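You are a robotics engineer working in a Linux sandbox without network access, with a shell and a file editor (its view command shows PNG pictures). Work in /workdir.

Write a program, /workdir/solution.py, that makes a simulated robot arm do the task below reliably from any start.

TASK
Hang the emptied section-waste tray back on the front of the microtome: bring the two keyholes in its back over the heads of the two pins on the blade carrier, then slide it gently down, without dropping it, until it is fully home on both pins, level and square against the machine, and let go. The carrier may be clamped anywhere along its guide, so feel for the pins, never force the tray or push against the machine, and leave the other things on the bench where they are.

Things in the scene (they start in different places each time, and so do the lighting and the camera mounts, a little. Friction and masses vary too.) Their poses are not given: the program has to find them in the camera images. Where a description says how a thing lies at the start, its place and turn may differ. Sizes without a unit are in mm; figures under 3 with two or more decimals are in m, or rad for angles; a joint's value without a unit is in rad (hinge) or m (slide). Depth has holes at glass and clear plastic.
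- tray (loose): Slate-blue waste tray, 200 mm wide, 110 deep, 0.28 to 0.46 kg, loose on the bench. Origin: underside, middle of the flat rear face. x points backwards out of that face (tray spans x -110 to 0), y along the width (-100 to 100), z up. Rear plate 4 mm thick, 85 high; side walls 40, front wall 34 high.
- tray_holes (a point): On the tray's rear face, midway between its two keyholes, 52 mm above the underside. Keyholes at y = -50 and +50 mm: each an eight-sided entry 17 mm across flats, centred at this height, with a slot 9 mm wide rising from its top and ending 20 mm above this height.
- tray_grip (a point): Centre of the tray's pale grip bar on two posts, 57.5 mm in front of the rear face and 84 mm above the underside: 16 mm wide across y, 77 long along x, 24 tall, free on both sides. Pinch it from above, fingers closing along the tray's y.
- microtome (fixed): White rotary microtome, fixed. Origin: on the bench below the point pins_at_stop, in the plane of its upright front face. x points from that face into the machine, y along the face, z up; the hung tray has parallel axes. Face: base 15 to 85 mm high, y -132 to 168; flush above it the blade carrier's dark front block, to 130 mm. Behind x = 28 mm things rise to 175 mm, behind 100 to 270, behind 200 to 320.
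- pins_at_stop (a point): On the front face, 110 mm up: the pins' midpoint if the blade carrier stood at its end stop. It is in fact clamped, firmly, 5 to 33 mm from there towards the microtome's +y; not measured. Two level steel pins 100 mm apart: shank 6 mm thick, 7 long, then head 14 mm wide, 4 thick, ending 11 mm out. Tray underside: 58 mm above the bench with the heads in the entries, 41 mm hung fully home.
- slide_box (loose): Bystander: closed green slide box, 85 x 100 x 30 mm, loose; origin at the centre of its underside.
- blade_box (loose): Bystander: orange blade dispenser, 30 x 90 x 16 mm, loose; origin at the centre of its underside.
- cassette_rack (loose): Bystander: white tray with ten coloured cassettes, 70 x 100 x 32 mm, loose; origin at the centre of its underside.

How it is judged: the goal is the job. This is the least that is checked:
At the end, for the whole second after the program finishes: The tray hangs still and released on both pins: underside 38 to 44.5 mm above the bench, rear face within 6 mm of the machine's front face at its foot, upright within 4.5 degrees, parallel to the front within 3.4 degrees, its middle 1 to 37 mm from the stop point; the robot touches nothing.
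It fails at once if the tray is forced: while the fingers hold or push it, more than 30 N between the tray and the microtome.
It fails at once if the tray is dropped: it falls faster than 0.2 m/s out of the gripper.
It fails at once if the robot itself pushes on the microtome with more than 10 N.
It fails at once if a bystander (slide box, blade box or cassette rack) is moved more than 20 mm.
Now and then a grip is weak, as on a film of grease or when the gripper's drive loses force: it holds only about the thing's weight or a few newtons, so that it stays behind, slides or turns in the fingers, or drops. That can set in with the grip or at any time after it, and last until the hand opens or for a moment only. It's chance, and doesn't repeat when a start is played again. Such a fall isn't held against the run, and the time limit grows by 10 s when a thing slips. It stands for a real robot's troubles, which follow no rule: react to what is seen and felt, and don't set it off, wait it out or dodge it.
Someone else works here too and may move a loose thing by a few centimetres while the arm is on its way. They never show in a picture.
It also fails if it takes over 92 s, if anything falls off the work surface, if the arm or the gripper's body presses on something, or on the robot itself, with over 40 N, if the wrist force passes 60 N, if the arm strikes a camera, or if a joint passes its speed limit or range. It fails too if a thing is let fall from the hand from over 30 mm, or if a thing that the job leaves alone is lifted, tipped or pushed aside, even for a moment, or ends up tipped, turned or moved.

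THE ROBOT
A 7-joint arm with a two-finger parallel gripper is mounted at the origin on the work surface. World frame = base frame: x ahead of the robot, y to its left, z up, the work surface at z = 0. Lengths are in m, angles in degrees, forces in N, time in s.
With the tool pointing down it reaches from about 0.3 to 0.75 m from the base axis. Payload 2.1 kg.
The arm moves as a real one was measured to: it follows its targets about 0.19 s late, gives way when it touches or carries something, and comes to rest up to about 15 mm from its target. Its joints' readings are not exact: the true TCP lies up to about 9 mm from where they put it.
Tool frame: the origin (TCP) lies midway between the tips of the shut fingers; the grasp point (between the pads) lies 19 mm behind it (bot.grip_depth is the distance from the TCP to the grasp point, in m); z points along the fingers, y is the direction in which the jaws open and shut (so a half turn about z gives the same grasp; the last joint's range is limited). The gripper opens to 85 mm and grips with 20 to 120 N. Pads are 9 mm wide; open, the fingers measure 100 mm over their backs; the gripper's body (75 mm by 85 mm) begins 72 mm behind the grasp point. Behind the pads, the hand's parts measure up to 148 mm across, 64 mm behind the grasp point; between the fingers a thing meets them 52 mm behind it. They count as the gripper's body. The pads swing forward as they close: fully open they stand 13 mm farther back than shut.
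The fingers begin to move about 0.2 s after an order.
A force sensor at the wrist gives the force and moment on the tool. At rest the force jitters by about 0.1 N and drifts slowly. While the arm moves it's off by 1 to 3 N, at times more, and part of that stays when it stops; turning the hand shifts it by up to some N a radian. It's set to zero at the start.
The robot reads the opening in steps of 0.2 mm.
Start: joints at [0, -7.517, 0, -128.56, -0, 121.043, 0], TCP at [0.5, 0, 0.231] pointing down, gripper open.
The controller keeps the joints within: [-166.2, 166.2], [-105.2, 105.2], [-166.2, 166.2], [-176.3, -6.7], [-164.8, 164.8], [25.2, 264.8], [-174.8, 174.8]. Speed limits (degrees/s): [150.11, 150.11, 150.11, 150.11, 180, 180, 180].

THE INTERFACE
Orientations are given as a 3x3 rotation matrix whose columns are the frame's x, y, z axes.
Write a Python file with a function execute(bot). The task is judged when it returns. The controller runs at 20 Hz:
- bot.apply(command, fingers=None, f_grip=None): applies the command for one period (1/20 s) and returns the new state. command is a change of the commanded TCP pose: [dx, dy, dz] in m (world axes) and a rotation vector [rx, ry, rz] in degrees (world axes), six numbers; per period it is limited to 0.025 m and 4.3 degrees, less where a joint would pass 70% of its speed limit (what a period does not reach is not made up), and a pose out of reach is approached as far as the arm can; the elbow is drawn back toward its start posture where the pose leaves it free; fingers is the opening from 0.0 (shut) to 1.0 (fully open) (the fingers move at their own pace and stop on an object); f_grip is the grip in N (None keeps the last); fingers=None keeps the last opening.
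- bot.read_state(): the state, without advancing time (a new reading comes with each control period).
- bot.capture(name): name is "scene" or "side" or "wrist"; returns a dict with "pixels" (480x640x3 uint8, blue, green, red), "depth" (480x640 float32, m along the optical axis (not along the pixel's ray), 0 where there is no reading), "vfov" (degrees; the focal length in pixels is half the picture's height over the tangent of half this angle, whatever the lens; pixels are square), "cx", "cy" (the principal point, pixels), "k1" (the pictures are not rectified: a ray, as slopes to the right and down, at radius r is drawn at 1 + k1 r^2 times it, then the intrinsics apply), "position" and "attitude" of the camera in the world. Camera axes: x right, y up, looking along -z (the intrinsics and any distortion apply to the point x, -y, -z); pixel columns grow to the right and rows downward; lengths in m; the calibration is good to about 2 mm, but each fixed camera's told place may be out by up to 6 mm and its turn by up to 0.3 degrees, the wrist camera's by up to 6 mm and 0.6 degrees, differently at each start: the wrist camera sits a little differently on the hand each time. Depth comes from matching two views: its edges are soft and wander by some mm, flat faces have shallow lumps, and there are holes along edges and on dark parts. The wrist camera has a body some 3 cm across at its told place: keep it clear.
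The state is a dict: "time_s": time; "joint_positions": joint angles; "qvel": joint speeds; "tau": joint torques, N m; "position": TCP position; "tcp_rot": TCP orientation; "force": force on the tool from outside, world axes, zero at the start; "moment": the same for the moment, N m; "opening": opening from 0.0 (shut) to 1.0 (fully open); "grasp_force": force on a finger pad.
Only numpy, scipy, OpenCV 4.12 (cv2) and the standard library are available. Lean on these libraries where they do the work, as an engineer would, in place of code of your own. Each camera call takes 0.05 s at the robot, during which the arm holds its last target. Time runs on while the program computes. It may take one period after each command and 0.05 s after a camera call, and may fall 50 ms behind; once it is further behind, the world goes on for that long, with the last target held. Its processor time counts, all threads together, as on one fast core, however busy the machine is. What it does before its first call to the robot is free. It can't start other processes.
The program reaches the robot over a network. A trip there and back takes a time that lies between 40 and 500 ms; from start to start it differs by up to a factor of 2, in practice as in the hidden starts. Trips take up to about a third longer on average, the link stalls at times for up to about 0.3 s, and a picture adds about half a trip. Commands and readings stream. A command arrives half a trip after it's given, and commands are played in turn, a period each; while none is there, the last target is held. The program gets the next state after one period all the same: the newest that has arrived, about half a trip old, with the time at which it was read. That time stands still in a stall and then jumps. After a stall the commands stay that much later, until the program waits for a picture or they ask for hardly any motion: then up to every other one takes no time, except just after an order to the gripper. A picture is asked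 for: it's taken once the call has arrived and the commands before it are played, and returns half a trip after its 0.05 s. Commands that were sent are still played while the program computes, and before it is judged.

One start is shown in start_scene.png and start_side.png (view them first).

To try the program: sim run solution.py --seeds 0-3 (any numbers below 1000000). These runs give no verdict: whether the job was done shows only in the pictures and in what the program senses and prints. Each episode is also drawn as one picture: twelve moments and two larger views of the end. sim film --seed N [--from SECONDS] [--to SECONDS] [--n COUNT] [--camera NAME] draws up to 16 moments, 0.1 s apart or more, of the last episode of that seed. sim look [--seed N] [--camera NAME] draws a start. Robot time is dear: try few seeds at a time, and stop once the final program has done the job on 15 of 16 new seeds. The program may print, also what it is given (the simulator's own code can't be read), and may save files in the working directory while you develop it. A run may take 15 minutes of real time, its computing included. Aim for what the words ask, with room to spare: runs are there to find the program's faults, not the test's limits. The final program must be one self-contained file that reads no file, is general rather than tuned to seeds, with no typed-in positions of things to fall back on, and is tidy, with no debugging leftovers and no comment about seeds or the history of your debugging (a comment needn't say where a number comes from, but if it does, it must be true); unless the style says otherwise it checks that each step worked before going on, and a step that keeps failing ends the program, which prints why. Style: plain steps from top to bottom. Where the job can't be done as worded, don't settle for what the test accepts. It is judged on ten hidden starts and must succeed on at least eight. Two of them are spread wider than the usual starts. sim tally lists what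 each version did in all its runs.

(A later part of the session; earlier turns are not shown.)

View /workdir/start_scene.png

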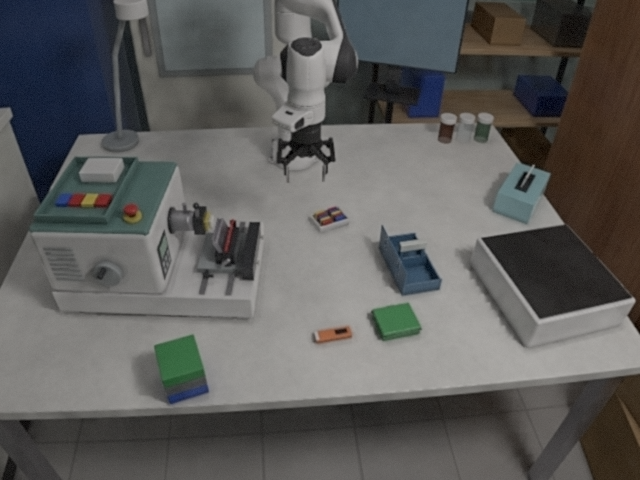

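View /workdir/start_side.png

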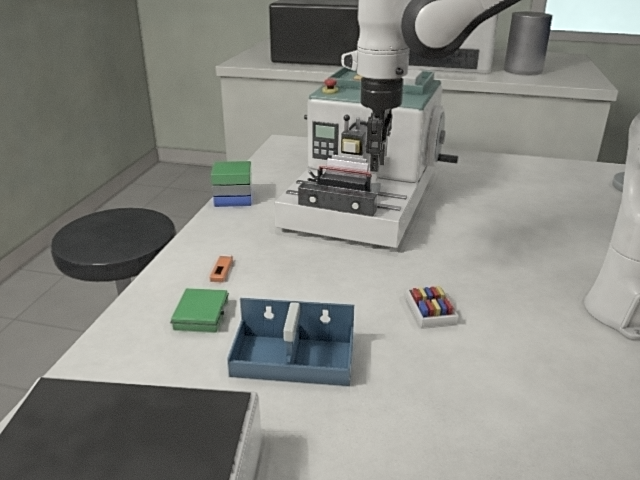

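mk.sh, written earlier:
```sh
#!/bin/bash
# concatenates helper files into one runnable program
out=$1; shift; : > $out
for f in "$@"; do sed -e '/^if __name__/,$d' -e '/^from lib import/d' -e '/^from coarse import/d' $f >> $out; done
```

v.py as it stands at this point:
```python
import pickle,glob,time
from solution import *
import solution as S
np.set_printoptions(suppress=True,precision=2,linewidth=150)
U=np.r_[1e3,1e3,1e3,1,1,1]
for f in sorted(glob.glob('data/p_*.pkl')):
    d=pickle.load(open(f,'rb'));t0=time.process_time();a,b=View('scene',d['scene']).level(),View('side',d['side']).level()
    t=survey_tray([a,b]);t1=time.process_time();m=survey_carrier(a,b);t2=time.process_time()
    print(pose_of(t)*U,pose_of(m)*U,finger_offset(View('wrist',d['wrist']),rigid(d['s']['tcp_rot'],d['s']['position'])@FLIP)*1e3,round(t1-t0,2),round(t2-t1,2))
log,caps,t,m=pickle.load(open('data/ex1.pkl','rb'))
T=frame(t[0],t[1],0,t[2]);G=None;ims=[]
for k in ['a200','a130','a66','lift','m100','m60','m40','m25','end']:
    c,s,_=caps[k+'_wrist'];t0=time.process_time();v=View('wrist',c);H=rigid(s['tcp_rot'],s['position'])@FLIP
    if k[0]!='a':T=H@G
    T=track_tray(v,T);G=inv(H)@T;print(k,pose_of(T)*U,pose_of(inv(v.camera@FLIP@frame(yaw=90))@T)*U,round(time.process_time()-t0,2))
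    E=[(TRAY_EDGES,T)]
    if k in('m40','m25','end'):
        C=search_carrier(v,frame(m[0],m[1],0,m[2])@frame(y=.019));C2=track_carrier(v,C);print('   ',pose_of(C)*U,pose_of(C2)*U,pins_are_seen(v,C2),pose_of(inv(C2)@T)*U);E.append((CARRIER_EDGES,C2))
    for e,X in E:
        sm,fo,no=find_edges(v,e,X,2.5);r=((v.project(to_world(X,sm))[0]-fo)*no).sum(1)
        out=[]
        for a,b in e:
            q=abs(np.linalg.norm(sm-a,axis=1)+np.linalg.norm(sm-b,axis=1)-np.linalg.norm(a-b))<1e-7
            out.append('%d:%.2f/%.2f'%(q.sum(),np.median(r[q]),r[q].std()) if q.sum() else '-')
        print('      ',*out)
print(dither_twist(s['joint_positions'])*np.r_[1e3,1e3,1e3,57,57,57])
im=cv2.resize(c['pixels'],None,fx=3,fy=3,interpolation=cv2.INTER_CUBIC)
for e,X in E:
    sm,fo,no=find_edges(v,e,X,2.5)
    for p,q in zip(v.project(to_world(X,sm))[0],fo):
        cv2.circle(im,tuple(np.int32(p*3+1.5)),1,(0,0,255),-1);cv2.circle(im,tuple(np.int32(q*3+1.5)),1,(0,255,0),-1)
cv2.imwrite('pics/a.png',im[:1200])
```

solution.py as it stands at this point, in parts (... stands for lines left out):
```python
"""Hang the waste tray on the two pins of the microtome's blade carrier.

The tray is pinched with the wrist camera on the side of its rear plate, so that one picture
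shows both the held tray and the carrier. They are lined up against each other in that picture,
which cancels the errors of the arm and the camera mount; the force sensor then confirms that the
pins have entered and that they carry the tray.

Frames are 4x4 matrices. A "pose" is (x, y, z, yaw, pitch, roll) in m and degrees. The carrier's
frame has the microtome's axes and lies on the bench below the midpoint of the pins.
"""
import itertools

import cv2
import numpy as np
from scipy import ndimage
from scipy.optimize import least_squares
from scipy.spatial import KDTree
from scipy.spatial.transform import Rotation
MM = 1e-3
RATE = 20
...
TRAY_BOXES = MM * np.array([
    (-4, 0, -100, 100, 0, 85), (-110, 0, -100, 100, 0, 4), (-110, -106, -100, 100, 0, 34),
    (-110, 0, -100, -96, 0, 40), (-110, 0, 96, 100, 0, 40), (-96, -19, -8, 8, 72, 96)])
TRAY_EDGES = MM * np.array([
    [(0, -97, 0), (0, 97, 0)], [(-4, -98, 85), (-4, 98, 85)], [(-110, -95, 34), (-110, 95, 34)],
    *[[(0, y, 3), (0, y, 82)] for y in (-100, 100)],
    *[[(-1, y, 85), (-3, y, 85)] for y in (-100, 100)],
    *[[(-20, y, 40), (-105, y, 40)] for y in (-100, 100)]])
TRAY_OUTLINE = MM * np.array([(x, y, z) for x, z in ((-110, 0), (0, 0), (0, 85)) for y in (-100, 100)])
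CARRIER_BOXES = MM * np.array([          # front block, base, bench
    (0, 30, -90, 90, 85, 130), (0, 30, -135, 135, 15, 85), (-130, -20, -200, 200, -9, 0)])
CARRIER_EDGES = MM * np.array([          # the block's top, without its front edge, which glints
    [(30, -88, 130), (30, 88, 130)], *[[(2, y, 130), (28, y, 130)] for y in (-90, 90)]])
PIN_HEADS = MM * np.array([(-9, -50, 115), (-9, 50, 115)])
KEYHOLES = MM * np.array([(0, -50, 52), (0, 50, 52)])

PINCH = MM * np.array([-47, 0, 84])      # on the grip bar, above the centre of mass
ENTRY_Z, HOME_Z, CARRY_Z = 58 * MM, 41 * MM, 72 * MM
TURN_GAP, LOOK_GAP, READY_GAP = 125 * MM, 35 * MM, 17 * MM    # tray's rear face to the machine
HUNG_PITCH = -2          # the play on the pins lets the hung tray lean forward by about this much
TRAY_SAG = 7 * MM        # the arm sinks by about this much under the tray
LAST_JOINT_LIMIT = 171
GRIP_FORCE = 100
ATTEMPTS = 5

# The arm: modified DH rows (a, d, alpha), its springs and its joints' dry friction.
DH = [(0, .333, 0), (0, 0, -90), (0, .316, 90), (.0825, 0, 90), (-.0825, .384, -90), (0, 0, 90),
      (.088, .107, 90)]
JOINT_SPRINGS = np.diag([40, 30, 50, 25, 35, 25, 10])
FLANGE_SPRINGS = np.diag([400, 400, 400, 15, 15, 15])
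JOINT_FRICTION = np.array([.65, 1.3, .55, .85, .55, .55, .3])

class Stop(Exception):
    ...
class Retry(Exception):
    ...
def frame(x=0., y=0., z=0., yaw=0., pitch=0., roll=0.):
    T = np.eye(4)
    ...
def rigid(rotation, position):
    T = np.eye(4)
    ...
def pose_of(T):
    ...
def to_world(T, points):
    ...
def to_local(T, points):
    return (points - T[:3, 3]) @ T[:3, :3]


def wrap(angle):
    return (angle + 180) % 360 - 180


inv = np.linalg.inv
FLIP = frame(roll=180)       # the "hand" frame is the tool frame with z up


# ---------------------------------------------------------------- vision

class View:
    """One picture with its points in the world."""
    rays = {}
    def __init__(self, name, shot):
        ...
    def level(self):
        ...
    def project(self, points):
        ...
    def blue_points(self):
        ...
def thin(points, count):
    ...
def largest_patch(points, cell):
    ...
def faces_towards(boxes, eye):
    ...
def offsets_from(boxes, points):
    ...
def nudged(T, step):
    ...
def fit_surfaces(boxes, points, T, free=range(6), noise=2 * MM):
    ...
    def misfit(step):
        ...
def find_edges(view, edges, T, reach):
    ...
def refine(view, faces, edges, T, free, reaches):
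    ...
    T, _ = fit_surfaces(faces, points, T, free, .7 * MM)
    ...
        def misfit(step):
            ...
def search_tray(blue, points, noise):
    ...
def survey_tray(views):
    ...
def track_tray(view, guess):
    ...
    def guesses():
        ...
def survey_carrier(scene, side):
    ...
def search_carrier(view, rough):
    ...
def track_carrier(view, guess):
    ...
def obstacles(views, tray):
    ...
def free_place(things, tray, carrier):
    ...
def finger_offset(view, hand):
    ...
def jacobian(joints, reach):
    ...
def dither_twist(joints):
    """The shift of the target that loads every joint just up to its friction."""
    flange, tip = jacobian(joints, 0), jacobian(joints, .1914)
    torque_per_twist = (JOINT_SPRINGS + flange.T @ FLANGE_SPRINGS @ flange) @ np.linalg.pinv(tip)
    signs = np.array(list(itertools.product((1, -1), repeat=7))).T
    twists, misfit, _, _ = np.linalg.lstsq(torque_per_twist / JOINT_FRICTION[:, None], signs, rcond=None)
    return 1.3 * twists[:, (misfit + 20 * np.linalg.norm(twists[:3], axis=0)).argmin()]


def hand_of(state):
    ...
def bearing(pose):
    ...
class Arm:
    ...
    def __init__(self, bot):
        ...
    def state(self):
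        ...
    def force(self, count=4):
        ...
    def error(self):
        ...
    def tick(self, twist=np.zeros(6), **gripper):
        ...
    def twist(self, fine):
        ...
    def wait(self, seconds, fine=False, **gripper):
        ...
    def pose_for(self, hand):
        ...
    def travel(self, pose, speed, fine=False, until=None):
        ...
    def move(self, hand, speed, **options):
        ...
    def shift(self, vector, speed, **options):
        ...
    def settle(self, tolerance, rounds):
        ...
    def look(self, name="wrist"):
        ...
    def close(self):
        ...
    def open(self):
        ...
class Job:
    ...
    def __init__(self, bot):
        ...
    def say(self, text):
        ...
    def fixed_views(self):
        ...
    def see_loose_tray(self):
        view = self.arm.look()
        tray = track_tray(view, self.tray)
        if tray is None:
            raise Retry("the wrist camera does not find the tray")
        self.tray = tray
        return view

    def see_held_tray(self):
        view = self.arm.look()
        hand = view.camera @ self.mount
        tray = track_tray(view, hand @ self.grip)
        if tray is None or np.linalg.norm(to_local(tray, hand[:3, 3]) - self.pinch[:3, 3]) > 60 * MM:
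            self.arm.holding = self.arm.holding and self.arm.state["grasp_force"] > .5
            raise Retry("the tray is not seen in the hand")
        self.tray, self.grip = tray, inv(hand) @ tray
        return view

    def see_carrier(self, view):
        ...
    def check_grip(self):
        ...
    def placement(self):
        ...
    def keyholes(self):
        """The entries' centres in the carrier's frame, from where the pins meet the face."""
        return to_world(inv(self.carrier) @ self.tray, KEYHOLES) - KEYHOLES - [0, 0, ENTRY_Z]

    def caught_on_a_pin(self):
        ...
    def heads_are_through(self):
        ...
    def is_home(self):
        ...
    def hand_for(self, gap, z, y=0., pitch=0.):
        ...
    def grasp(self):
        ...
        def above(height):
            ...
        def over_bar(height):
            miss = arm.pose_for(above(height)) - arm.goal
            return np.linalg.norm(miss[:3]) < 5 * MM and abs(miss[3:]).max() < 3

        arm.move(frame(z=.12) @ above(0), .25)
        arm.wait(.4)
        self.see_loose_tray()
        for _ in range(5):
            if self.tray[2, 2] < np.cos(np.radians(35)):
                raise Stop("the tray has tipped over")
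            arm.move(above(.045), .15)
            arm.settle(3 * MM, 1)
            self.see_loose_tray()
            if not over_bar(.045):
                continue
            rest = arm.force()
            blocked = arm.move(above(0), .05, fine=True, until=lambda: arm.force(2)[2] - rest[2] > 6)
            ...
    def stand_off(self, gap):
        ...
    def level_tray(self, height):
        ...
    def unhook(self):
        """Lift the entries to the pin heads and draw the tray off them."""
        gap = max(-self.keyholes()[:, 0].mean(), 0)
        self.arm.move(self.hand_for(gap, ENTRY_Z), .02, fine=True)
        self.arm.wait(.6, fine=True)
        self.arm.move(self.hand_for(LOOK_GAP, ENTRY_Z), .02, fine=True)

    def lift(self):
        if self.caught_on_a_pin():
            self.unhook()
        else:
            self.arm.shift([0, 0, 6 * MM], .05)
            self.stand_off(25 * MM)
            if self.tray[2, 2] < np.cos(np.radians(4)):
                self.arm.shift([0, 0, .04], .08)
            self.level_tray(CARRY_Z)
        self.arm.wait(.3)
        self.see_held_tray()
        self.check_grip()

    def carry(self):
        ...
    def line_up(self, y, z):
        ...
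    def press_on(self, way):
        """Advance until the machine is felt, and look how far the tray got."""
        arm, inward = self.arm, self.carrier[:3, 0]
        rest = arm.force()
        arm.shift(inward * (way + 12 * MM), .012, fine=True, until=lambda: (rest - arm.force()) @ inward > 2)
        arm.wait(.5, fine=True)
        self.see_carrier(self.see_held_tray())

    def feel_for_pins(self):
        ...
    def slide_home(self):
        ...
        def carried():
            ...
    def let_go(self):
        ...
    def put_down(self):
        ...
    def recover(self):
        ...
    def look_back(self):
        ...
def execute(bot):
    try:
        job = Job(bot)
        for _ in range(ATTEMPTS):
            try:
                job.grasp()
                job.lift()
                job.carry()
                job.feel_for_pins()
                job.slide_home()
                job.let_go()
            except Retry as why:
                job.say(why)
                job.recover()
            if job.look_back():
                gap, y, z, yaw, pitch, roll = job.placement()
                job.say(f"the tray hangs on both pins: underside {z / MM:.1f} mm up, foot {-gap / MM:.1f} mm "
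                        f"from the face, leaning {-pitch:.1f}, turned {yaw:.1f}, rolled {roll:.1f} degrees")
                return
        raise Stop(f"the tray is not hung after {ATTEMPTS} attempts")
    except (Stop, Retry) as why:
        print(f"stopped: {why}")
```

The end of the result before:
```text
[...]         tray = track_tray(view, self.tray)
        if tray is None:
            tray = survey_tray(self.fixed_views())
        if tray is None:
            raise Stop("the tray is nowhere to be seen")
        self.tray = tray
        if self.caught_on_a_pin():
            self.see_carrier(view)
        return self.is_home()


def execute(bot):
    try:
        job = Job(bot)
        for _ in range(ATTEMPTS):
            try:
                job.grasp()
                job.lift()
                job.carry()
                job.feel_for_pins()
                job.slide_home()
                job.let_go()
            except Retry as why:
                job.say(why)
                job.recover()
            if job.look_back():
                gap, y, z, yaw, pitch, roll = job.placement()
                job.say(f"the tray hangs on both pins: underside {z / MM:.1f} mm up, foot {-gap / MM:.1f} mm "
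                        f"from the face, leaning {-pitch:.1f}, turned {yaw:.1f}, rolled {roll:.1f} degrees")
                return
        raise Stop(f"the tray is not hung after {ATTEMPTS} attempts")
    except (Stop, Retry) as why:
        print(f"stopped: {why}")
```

```bash
cd /workdir; python3 - <<'E'
s=open('solution.py').read()
def rep(a,b):
    global s
    assert s.count(a)==1,a
    s=s.replace(a,b)
rep("""        view = self.arm.look()
        tray = track_tray(view, self.tray)
        if tray is None:
            raise Retry("the wrist camera does not find the tray")
        self.tray = tray
        return view
""","""        tray = track_tray(self.arm.look(), self.tray)
        if tray is None:
            raise Retry("the wrist camera does not find the tray")
        self.tray = tray
""")
rep("""        rest = arm.force()
        arm.shift([0, 0, -.09], .035,""","""        rest, height = arm.force(), to_world(frame(*arm.goal) @ self.grip, TRAY_OUTLINE)[:, 2].min()
        arm.shift([0, 0, -height - .03], .035,""")
rep("gap, y, z, yaw, pitch, roll = job.placement()","gap, _, z, yaw, pitch, roll = job.placement()")
rep("# on the grip bar, above the centre of mass","# on the grip bar, about above the centre of mass")
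rep("# The arm: modified DH rows (a, d, alpha), its springs and its joints' dry friction.","# The arm: modified DH rows (a, d, alpha), and estimates of its stiffness and its joints' dry friction.")
rep("that loads every joint just up to its friction.","that loads every joint a little beyond its friction.")
rep('''"""The entries' centres in the carrier's frame, from where the pins meet the face."""''','''"""Each entry's centre, measured from the foot of its pin in the carrier's axes."""''')
rep("""    def lift(self):
""",'''    def lift(self):
        """Raise the tray level above the things on the bench, keeping clear of the pins."""
''')
rep("""    def see_held_tray(self):
""",'''    def see_held_tray(self):
        """Measure how the tray sits in the hand. Returns the picture."""
''')
rep("""which cancels the errors of the arm and the camera mount; the force sensor then confirms that the
pins have entered and that they carry the tray.""","""which cancels the errors of the arm and the camera mount. The tray is then advanced and lowered by
feel, and each contact is checked in a new picture.""")
rep("""

inv = np.linalg.inv""","""

inv = np.linalg.inv""")
open('solution.py','w').write(s)
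E
grep -n DBG solution.py; sim run solution.py --seeds 100-107
```

```text
seed 100: ran (35.52 s, 1.21 s of it while the program computed)
  peaks (forces smoothed over 0.04 s; joint_speed as a share of its limit): {'wrist_N': 6.06, 'joint_speed': 0.57}
  printed:
     33.8 s  the tray hangs on both pins: underside 41.0 mm up, foot 0.1 mm from the face, leaning 2.3, turned -0.1, rolled 0.0 degrees
seed 101: ran (37.03 s, 1.37 s of it while the program computed)
  peaks (forces smoothed over 0.04 s; joint_speed as a share of its limit): {'wrist_N': 5.74, 'joint_speed': 0.42}
  printed:
     35.2 s  the tray hangs on both pins: underside 40.9 mm up, foot 0.0 mm from the face, leaning 2.3, turned -0.1, rolled 0.1 degrees
seed 102: ran (32.96 s, 1.06 s of it while the program computed)
  peaks (forces smoothed over 0.04 s; joint_speed as a share of its limit): {'wrist_N': 5.8, 'joint_speed': 0.39}; upsets: ['tray was moved 26 mm at 1.9 s']
  printed:
     31.3 s  the tray hangs on both pins: underside 40.6 mm up, foot 0.1 mm from the face, leaning 2.3, turned -0.0, rolled 0.1 degrees
seed 103: ran (37.4 s, 1.33 s of it while the program computed)
  peaks (forces smoothed over 0.04 s; joint_speed as a share of its limit): {'wrist_N': 6.29, 'joint_speed': 0.51}; upsets: ['tray was moved 18 mm at 1.8 s']
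  printed:
     35.7 s  the tray hangs on both pins: underside 40.9 mm up, foot -0.1 mm from the face, leaning 2.5, turned -0.1, rolled 0.1 degrees
seed 104: ran (31.65 s, 1.15 s of it while the program computed)
  peaks (forces smoothed over 0.04 s; joint_speed as a share of its limit): {'wrist_N': 6.14, 'joint_speed': 0.36}
  printed:
     29.8 s  the tray hangs on both pins: underside 41.1 mm up, foot 0.1 mm from the face, leaning 2.1, turned 0.1, rolled 0.1 degrees
seed 105: ran (32.65 s, 1.17 s of it while the program computed)
  peaks (forces smoothed over 0.04 s; joint_speed as a share of its limit): {'wrist_N': 5.53, 'joint_speed': 0.41}; upsets: ['tray was moved 29 mm at 1.8 s']
  printed:
     31.1 s  the tray hangs on both pins: underside 40.8 mm up, foot -0.8 mm from the face, leaning 2.2, turned -0.7, rolled 0.1 degrees
seed 106: ran (38.58 s, 0.83 s of it while the program computed)
  peaks (forces smoothed over 0.04 s; joint_speed as a share of its limit): {'wrist_N': 5.36, 'joint_speed': 0.51}
  printed:
     36.8 s  the tray hangs on both pins: underside 40.9 mm up, foot 0.0 mm from the face, leaning 2.4, turned -0.1, rolled 0.0 degrees
seed 107: ran (43.98 s, 1.48 s of it while the program computed)
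  peaks (forces smoothed over 0.04 s; joint_speed as a share of its limit): {'wrist_N': 5.64, 'joint_speed': 0.45}
  printed:
      8.9 s  the tray slipped out of the fingers
     42.3 s  the tray hangs on both pins: underside 40.4 mm up, foot 0.0 mm from the face, leaning 2.3, turned 0.1, rolled -0.1 degrees
seed 100 drawn, picture: /workdir/pics/film_37_100.png
seed 101 drawn, picture: /workdir/pics/film_37_101.png
seed 102 drawn, picture: /workdir/pics/film_37_102.png
seed 103 drawn, picture: /workdir/pics/film_37_103.png
seed 104 drawn, picture: /workdir/pics/film_37_104.png
seed 105 drawn, picture: /workdir/pics/film_37_105.png
seed 106 drawn, picture: /workdir/pics/film_37_106.png
seed 107 drawn, picture: /workdir/pics/film_37_107.png
8 run
```

```bash
cd /workdir; sim run solution.py --seeds 108-115
```

View /workdir/pics/film_37_107.png

```text
seed 108: ran (31.86 s, 1.22 s of it while the program computed)
  peaks (forces smoothed over 0.04 s; joint_speed as a share of its limit): {'wrist_N': 5.64, 'joint_speed': 0.34}; upsets: ['tray was moved 27 mm at 2.5 s']
  printed:
     30.1 s  the tray hangs on both pins: underside 40.9 mm up, foot -0.9 mm from the face, leaning 2.1, turned -0.7, rolled -0.0 degrees
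seed 109: ran (35.19 s, 1.29 s of it while the program computed)
  peaks (forces smoothed over 0.04 s; joint_speed as a share of its limit): {'wrist_N': 5.2, 'joint_speed': 0.44}
  printed:
     33.6 s  the tray hangs on both pins: underside 40.8 mm up, foot -0.2 mm from the face, leaning 2.4, turned -0.1, rolled -0.0 degrees
seed 110: ran (31.03 s, 0.97 s of it while the program computed)
  peaks (forces smoothed over 0.04 s; joint_speed as a share of its limit): {'wrist_N': 6.33, 'joint_speed': 0.45}
  printed:
     29.4 s  the tray hangs on both pins: underside 40.9 mm up, foot -0.2 mm from the face, leaning 2.2, turned -0.3, rolled 0.1 degrees
seed 111: ran (33.42 s, 0.92 s of it while the program computed)
  peaks (forces smoothed over 0.04 s; joint_speed as a share of its limit): {'wrist_N': 6.09, 'joint_speed': 0.64}
  printed:
     31.7 s  the tray hangs on both pins: underside 40.9 mm up, foot -0.8 mm from the face, leaning 2.3, turned -0.4, rolled 0.0 degrees
seed 112: ran (29.33 s, 0.96 s of it while the program computed)
  peaks (forces smoothed over 0.04 s; joint_speed as a share of its limit): {'wrist_N': 5.33, 'joint_speed': 0.31}
  printed:
     27.7 s  the tray hangs on both pins: underside 41.0 mm up, foot -0.1 mm from the face, leaning 2.3, turned -0.1, rolled 0.0 degrees
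seed 113: ran (33.57 s, 1.1 s of it while the program computed)
  peaks (forces smoothed over 0.04 s; joint_speed as a share of its limit): {'wrist_N': 5.32, 'joint_speed': 0.41}
  printed:
     31.9 s  the tray hangs on both pins: underside 40.6 mm up, foot -0.2 mm from the face, leaning 2.4, turned -0.0, rolled 0.0 degrees
seed 114: ran (36.26 s, 1.21 s of it while the program computed)
  peaks (forces smoothed over 0.04 s; joint_speed as a share of its limit): {'wrist_N': 6.05, 'joint_speed': 0.52}
  printed:
     34.5 s  the tray hangs on both pins: underside 40.6 mm up, foot 0.0 mm from the face, leaning 2.4, turned 0.0, rolled 0.1 degrees
seed 115: ran (32.52 s, 1.17 s of it while the program computed)
  peaks (forces smoothed over 0.04 s; joint_speed as a share of its limit): {'wrist_N': 7.37, 'joint_speed': 0.59}
  printed:
     30.9 s  the tray hangs on both pins: underside 40.6 mm up, foot -0.1 mm from the face, leaning 2.3, turned -0.0, rolled 0.1 degrees
seed 108 drawn, picture: /workdir/pics/film_45_108.png
seed 109 drawn, picture: /workdir/pics/film_45_109.png
seed 110 drawn, picture: /workdir/pics/film_45_110.png
seed 111 drawn, picture: /workdir/pics/film_45_111.png
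seed 112 drawn, picture: /workdir/pics/film_45_112.png
seed 113 drawn, picture: /workdir/pics/film_45_113.png
seed 114 drawn, picture: /workdir/pics/film_45_114.png
seed 115 drawn, picture: /workdir/pics/film_45_115.png
8 run
```

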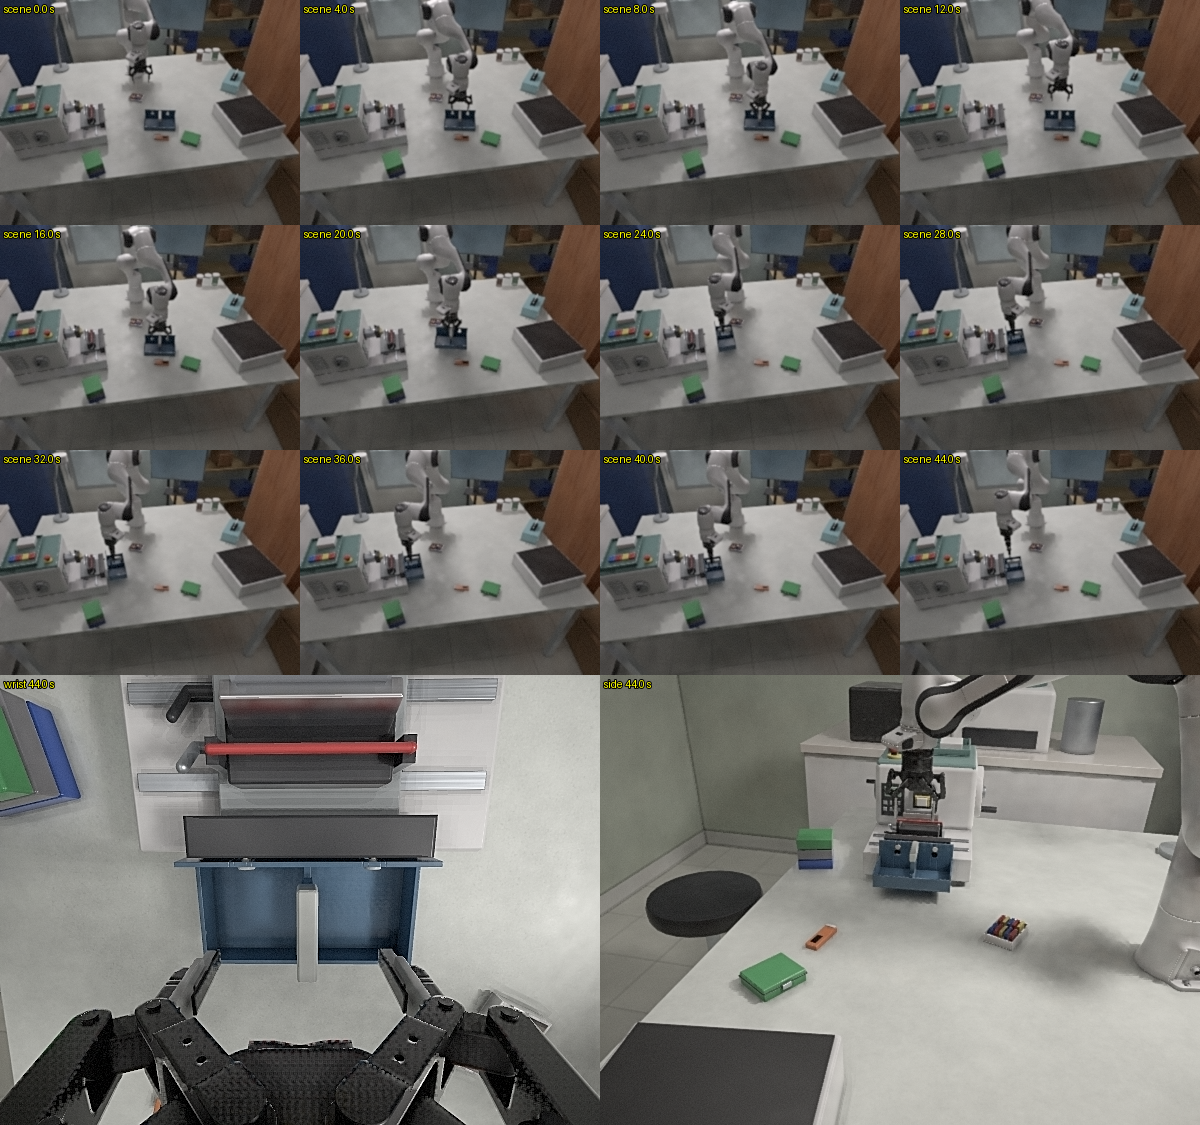

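```bash
cd /workdir; python3 - <<'E'
import cv2,glob,numpy as np
T=[]
for f in sorted(glob.glob('pics/film_*_1[01][0-9].png'),key=lambda f:f[-7:]):
    im=cv2.imread(f)
    a=np.vstack([im[65:185,40:260],im[515:635,940:1160]]);b=cv2.resize(im[770:1060,720:1020],(260,240))
    t=np.hstack([a,b]);cv2.putText(t,f[-7:-4],(225,18),0,.6,(0,0,255),2);T.append(t)
cv2.imwrite('pics/a.png',np.vstack([np.hstack(T[i:i+4]) for i in range(0,16,4)]))
E
sim tally | tail -30; rm -rf data run*.py o*.txt v*.py __pycache__ probe.py ex1.py coarse.py lib.py kin.py pl.py mk.sh dev.py rec.py inj.py; ls
```

View /workdir/pics/a.png

```text
versions 1-5: 18 runs
version 6, run_a.py: 1 runs, on seeds 7; peak wrist force 9 N, highest fall 45 mm, largest shift of a thing to be left alone 0 mm
version 7, run_b.py: 1 runs, on seeds 2; peak wrist force 6 N, highest fall 21 mm, largest shift of a thing to be left alone 0 mm
version 8, run_c.py: 1 runs, on seeds 9; peak wrist force 7 N, highest fall 24 mm, largest shift of a thing to be left alone 0 mm
version 9, run_a.py: 1 runs, on seeds 12; peak wrist force 7 N, highest fall 11 mm, largest shift of a thing to be left alone 2 mm
version 10, run_b.py: 1 runs, on seeds 13; peak wrist force 6 N, highest fall 0 mm, largest shift of a thing to be left alone 0 mm
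version 11, run_c.py: 1 runs, on seeds 14; peak wrist force 7 N, highest fall 27 mm, largest shift of a thing to be left alone 0 mm
version 12, run.py: 1 runs, on seeds 13; peak wrist force 6 N, highest fall 0 mm, largest shift of a thing to be left alone 0 mm
version 13, run_b.py: 1 runs, on seeds 13; peak wrist force 6 N, highest fall 0 mm, largest shift of a thing to be left alone 0 mm
version 14, run_c.py: 1 runs, on seeds 15; peak wrist force 7 N, highest fall 7 mm, largest shift of a thing to be left alone 0 mm
version 15, run_a.py: 1 runs, on seeds 16; peak wrist force 5 N, highest fall 0 mm, largest shift of a thing to be left alone 0 mm
version 16, run_b.py: 1 runs, on seeds 17; peak wrist force 5 N, highest fall 0 mm, largest shift of a thing to be left alone 0 mm
version 17, solution.py as it stands: 16 runs, on seeds 100-115; peak wrist force 7 N, highest fall 0 mm, largest shift of a thing to be left alone 0 mm
pics
solution.py
start_scene.png
start_side.png
```

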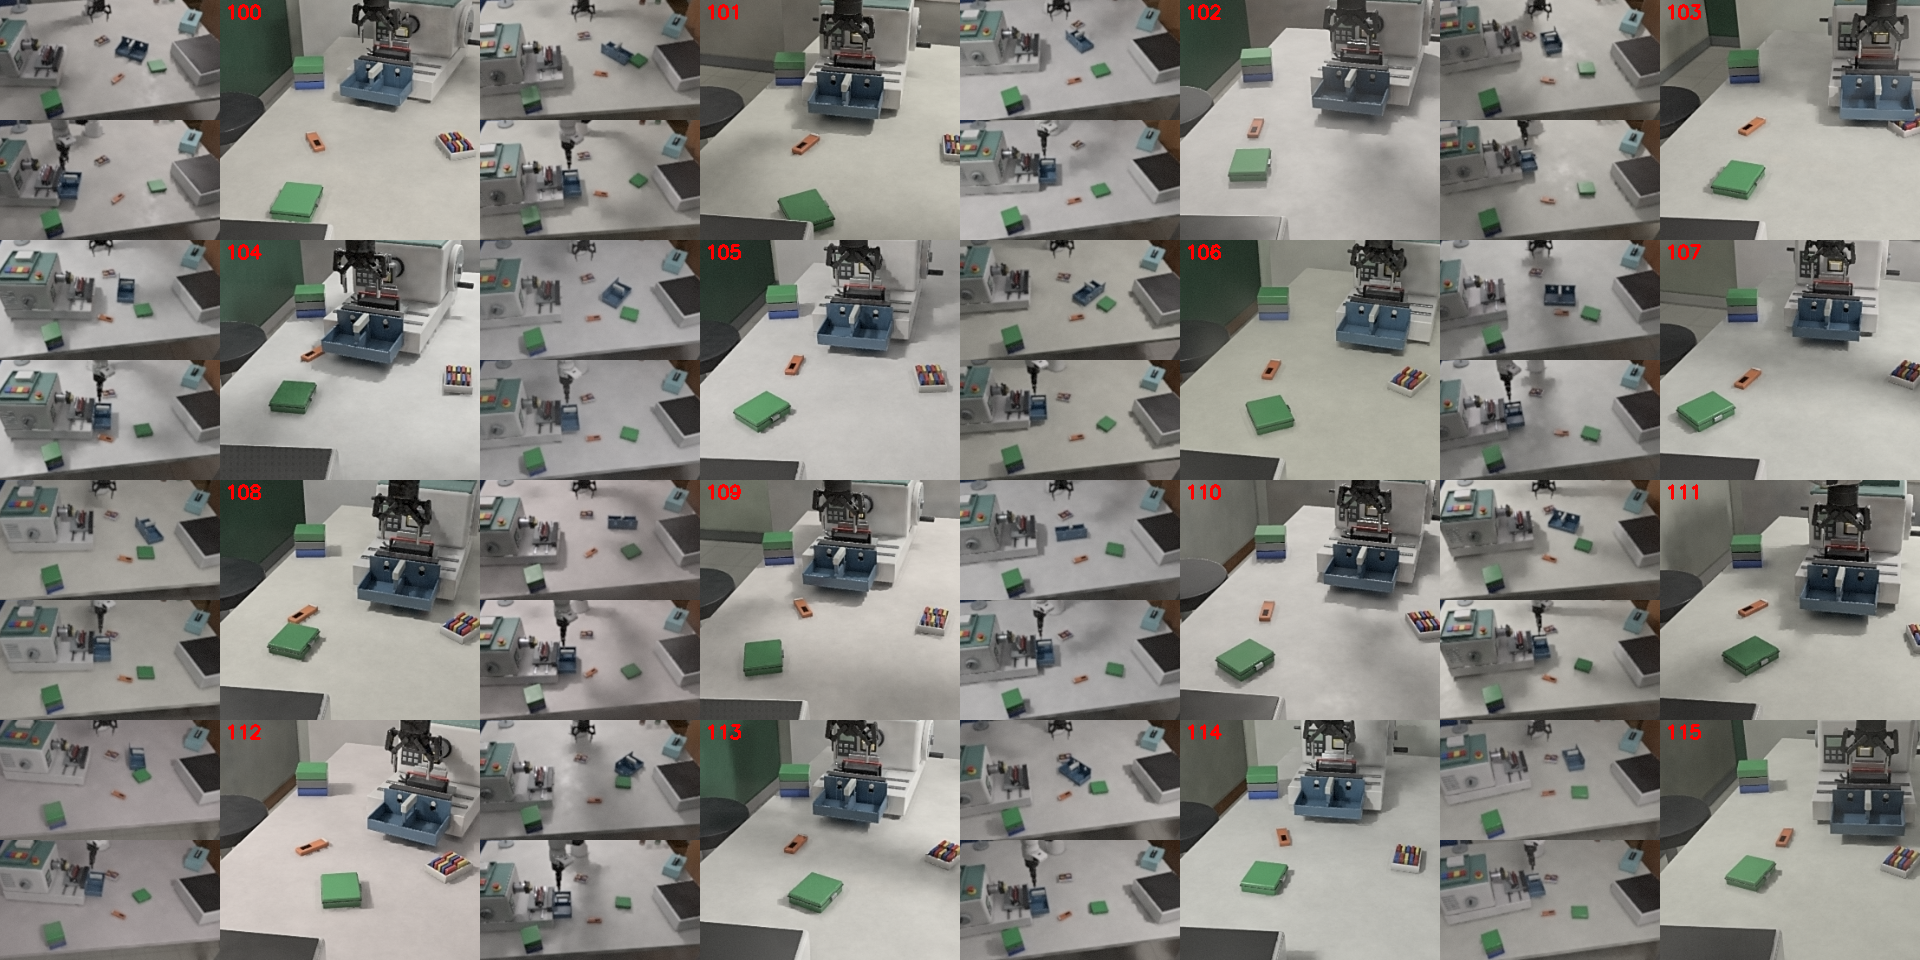

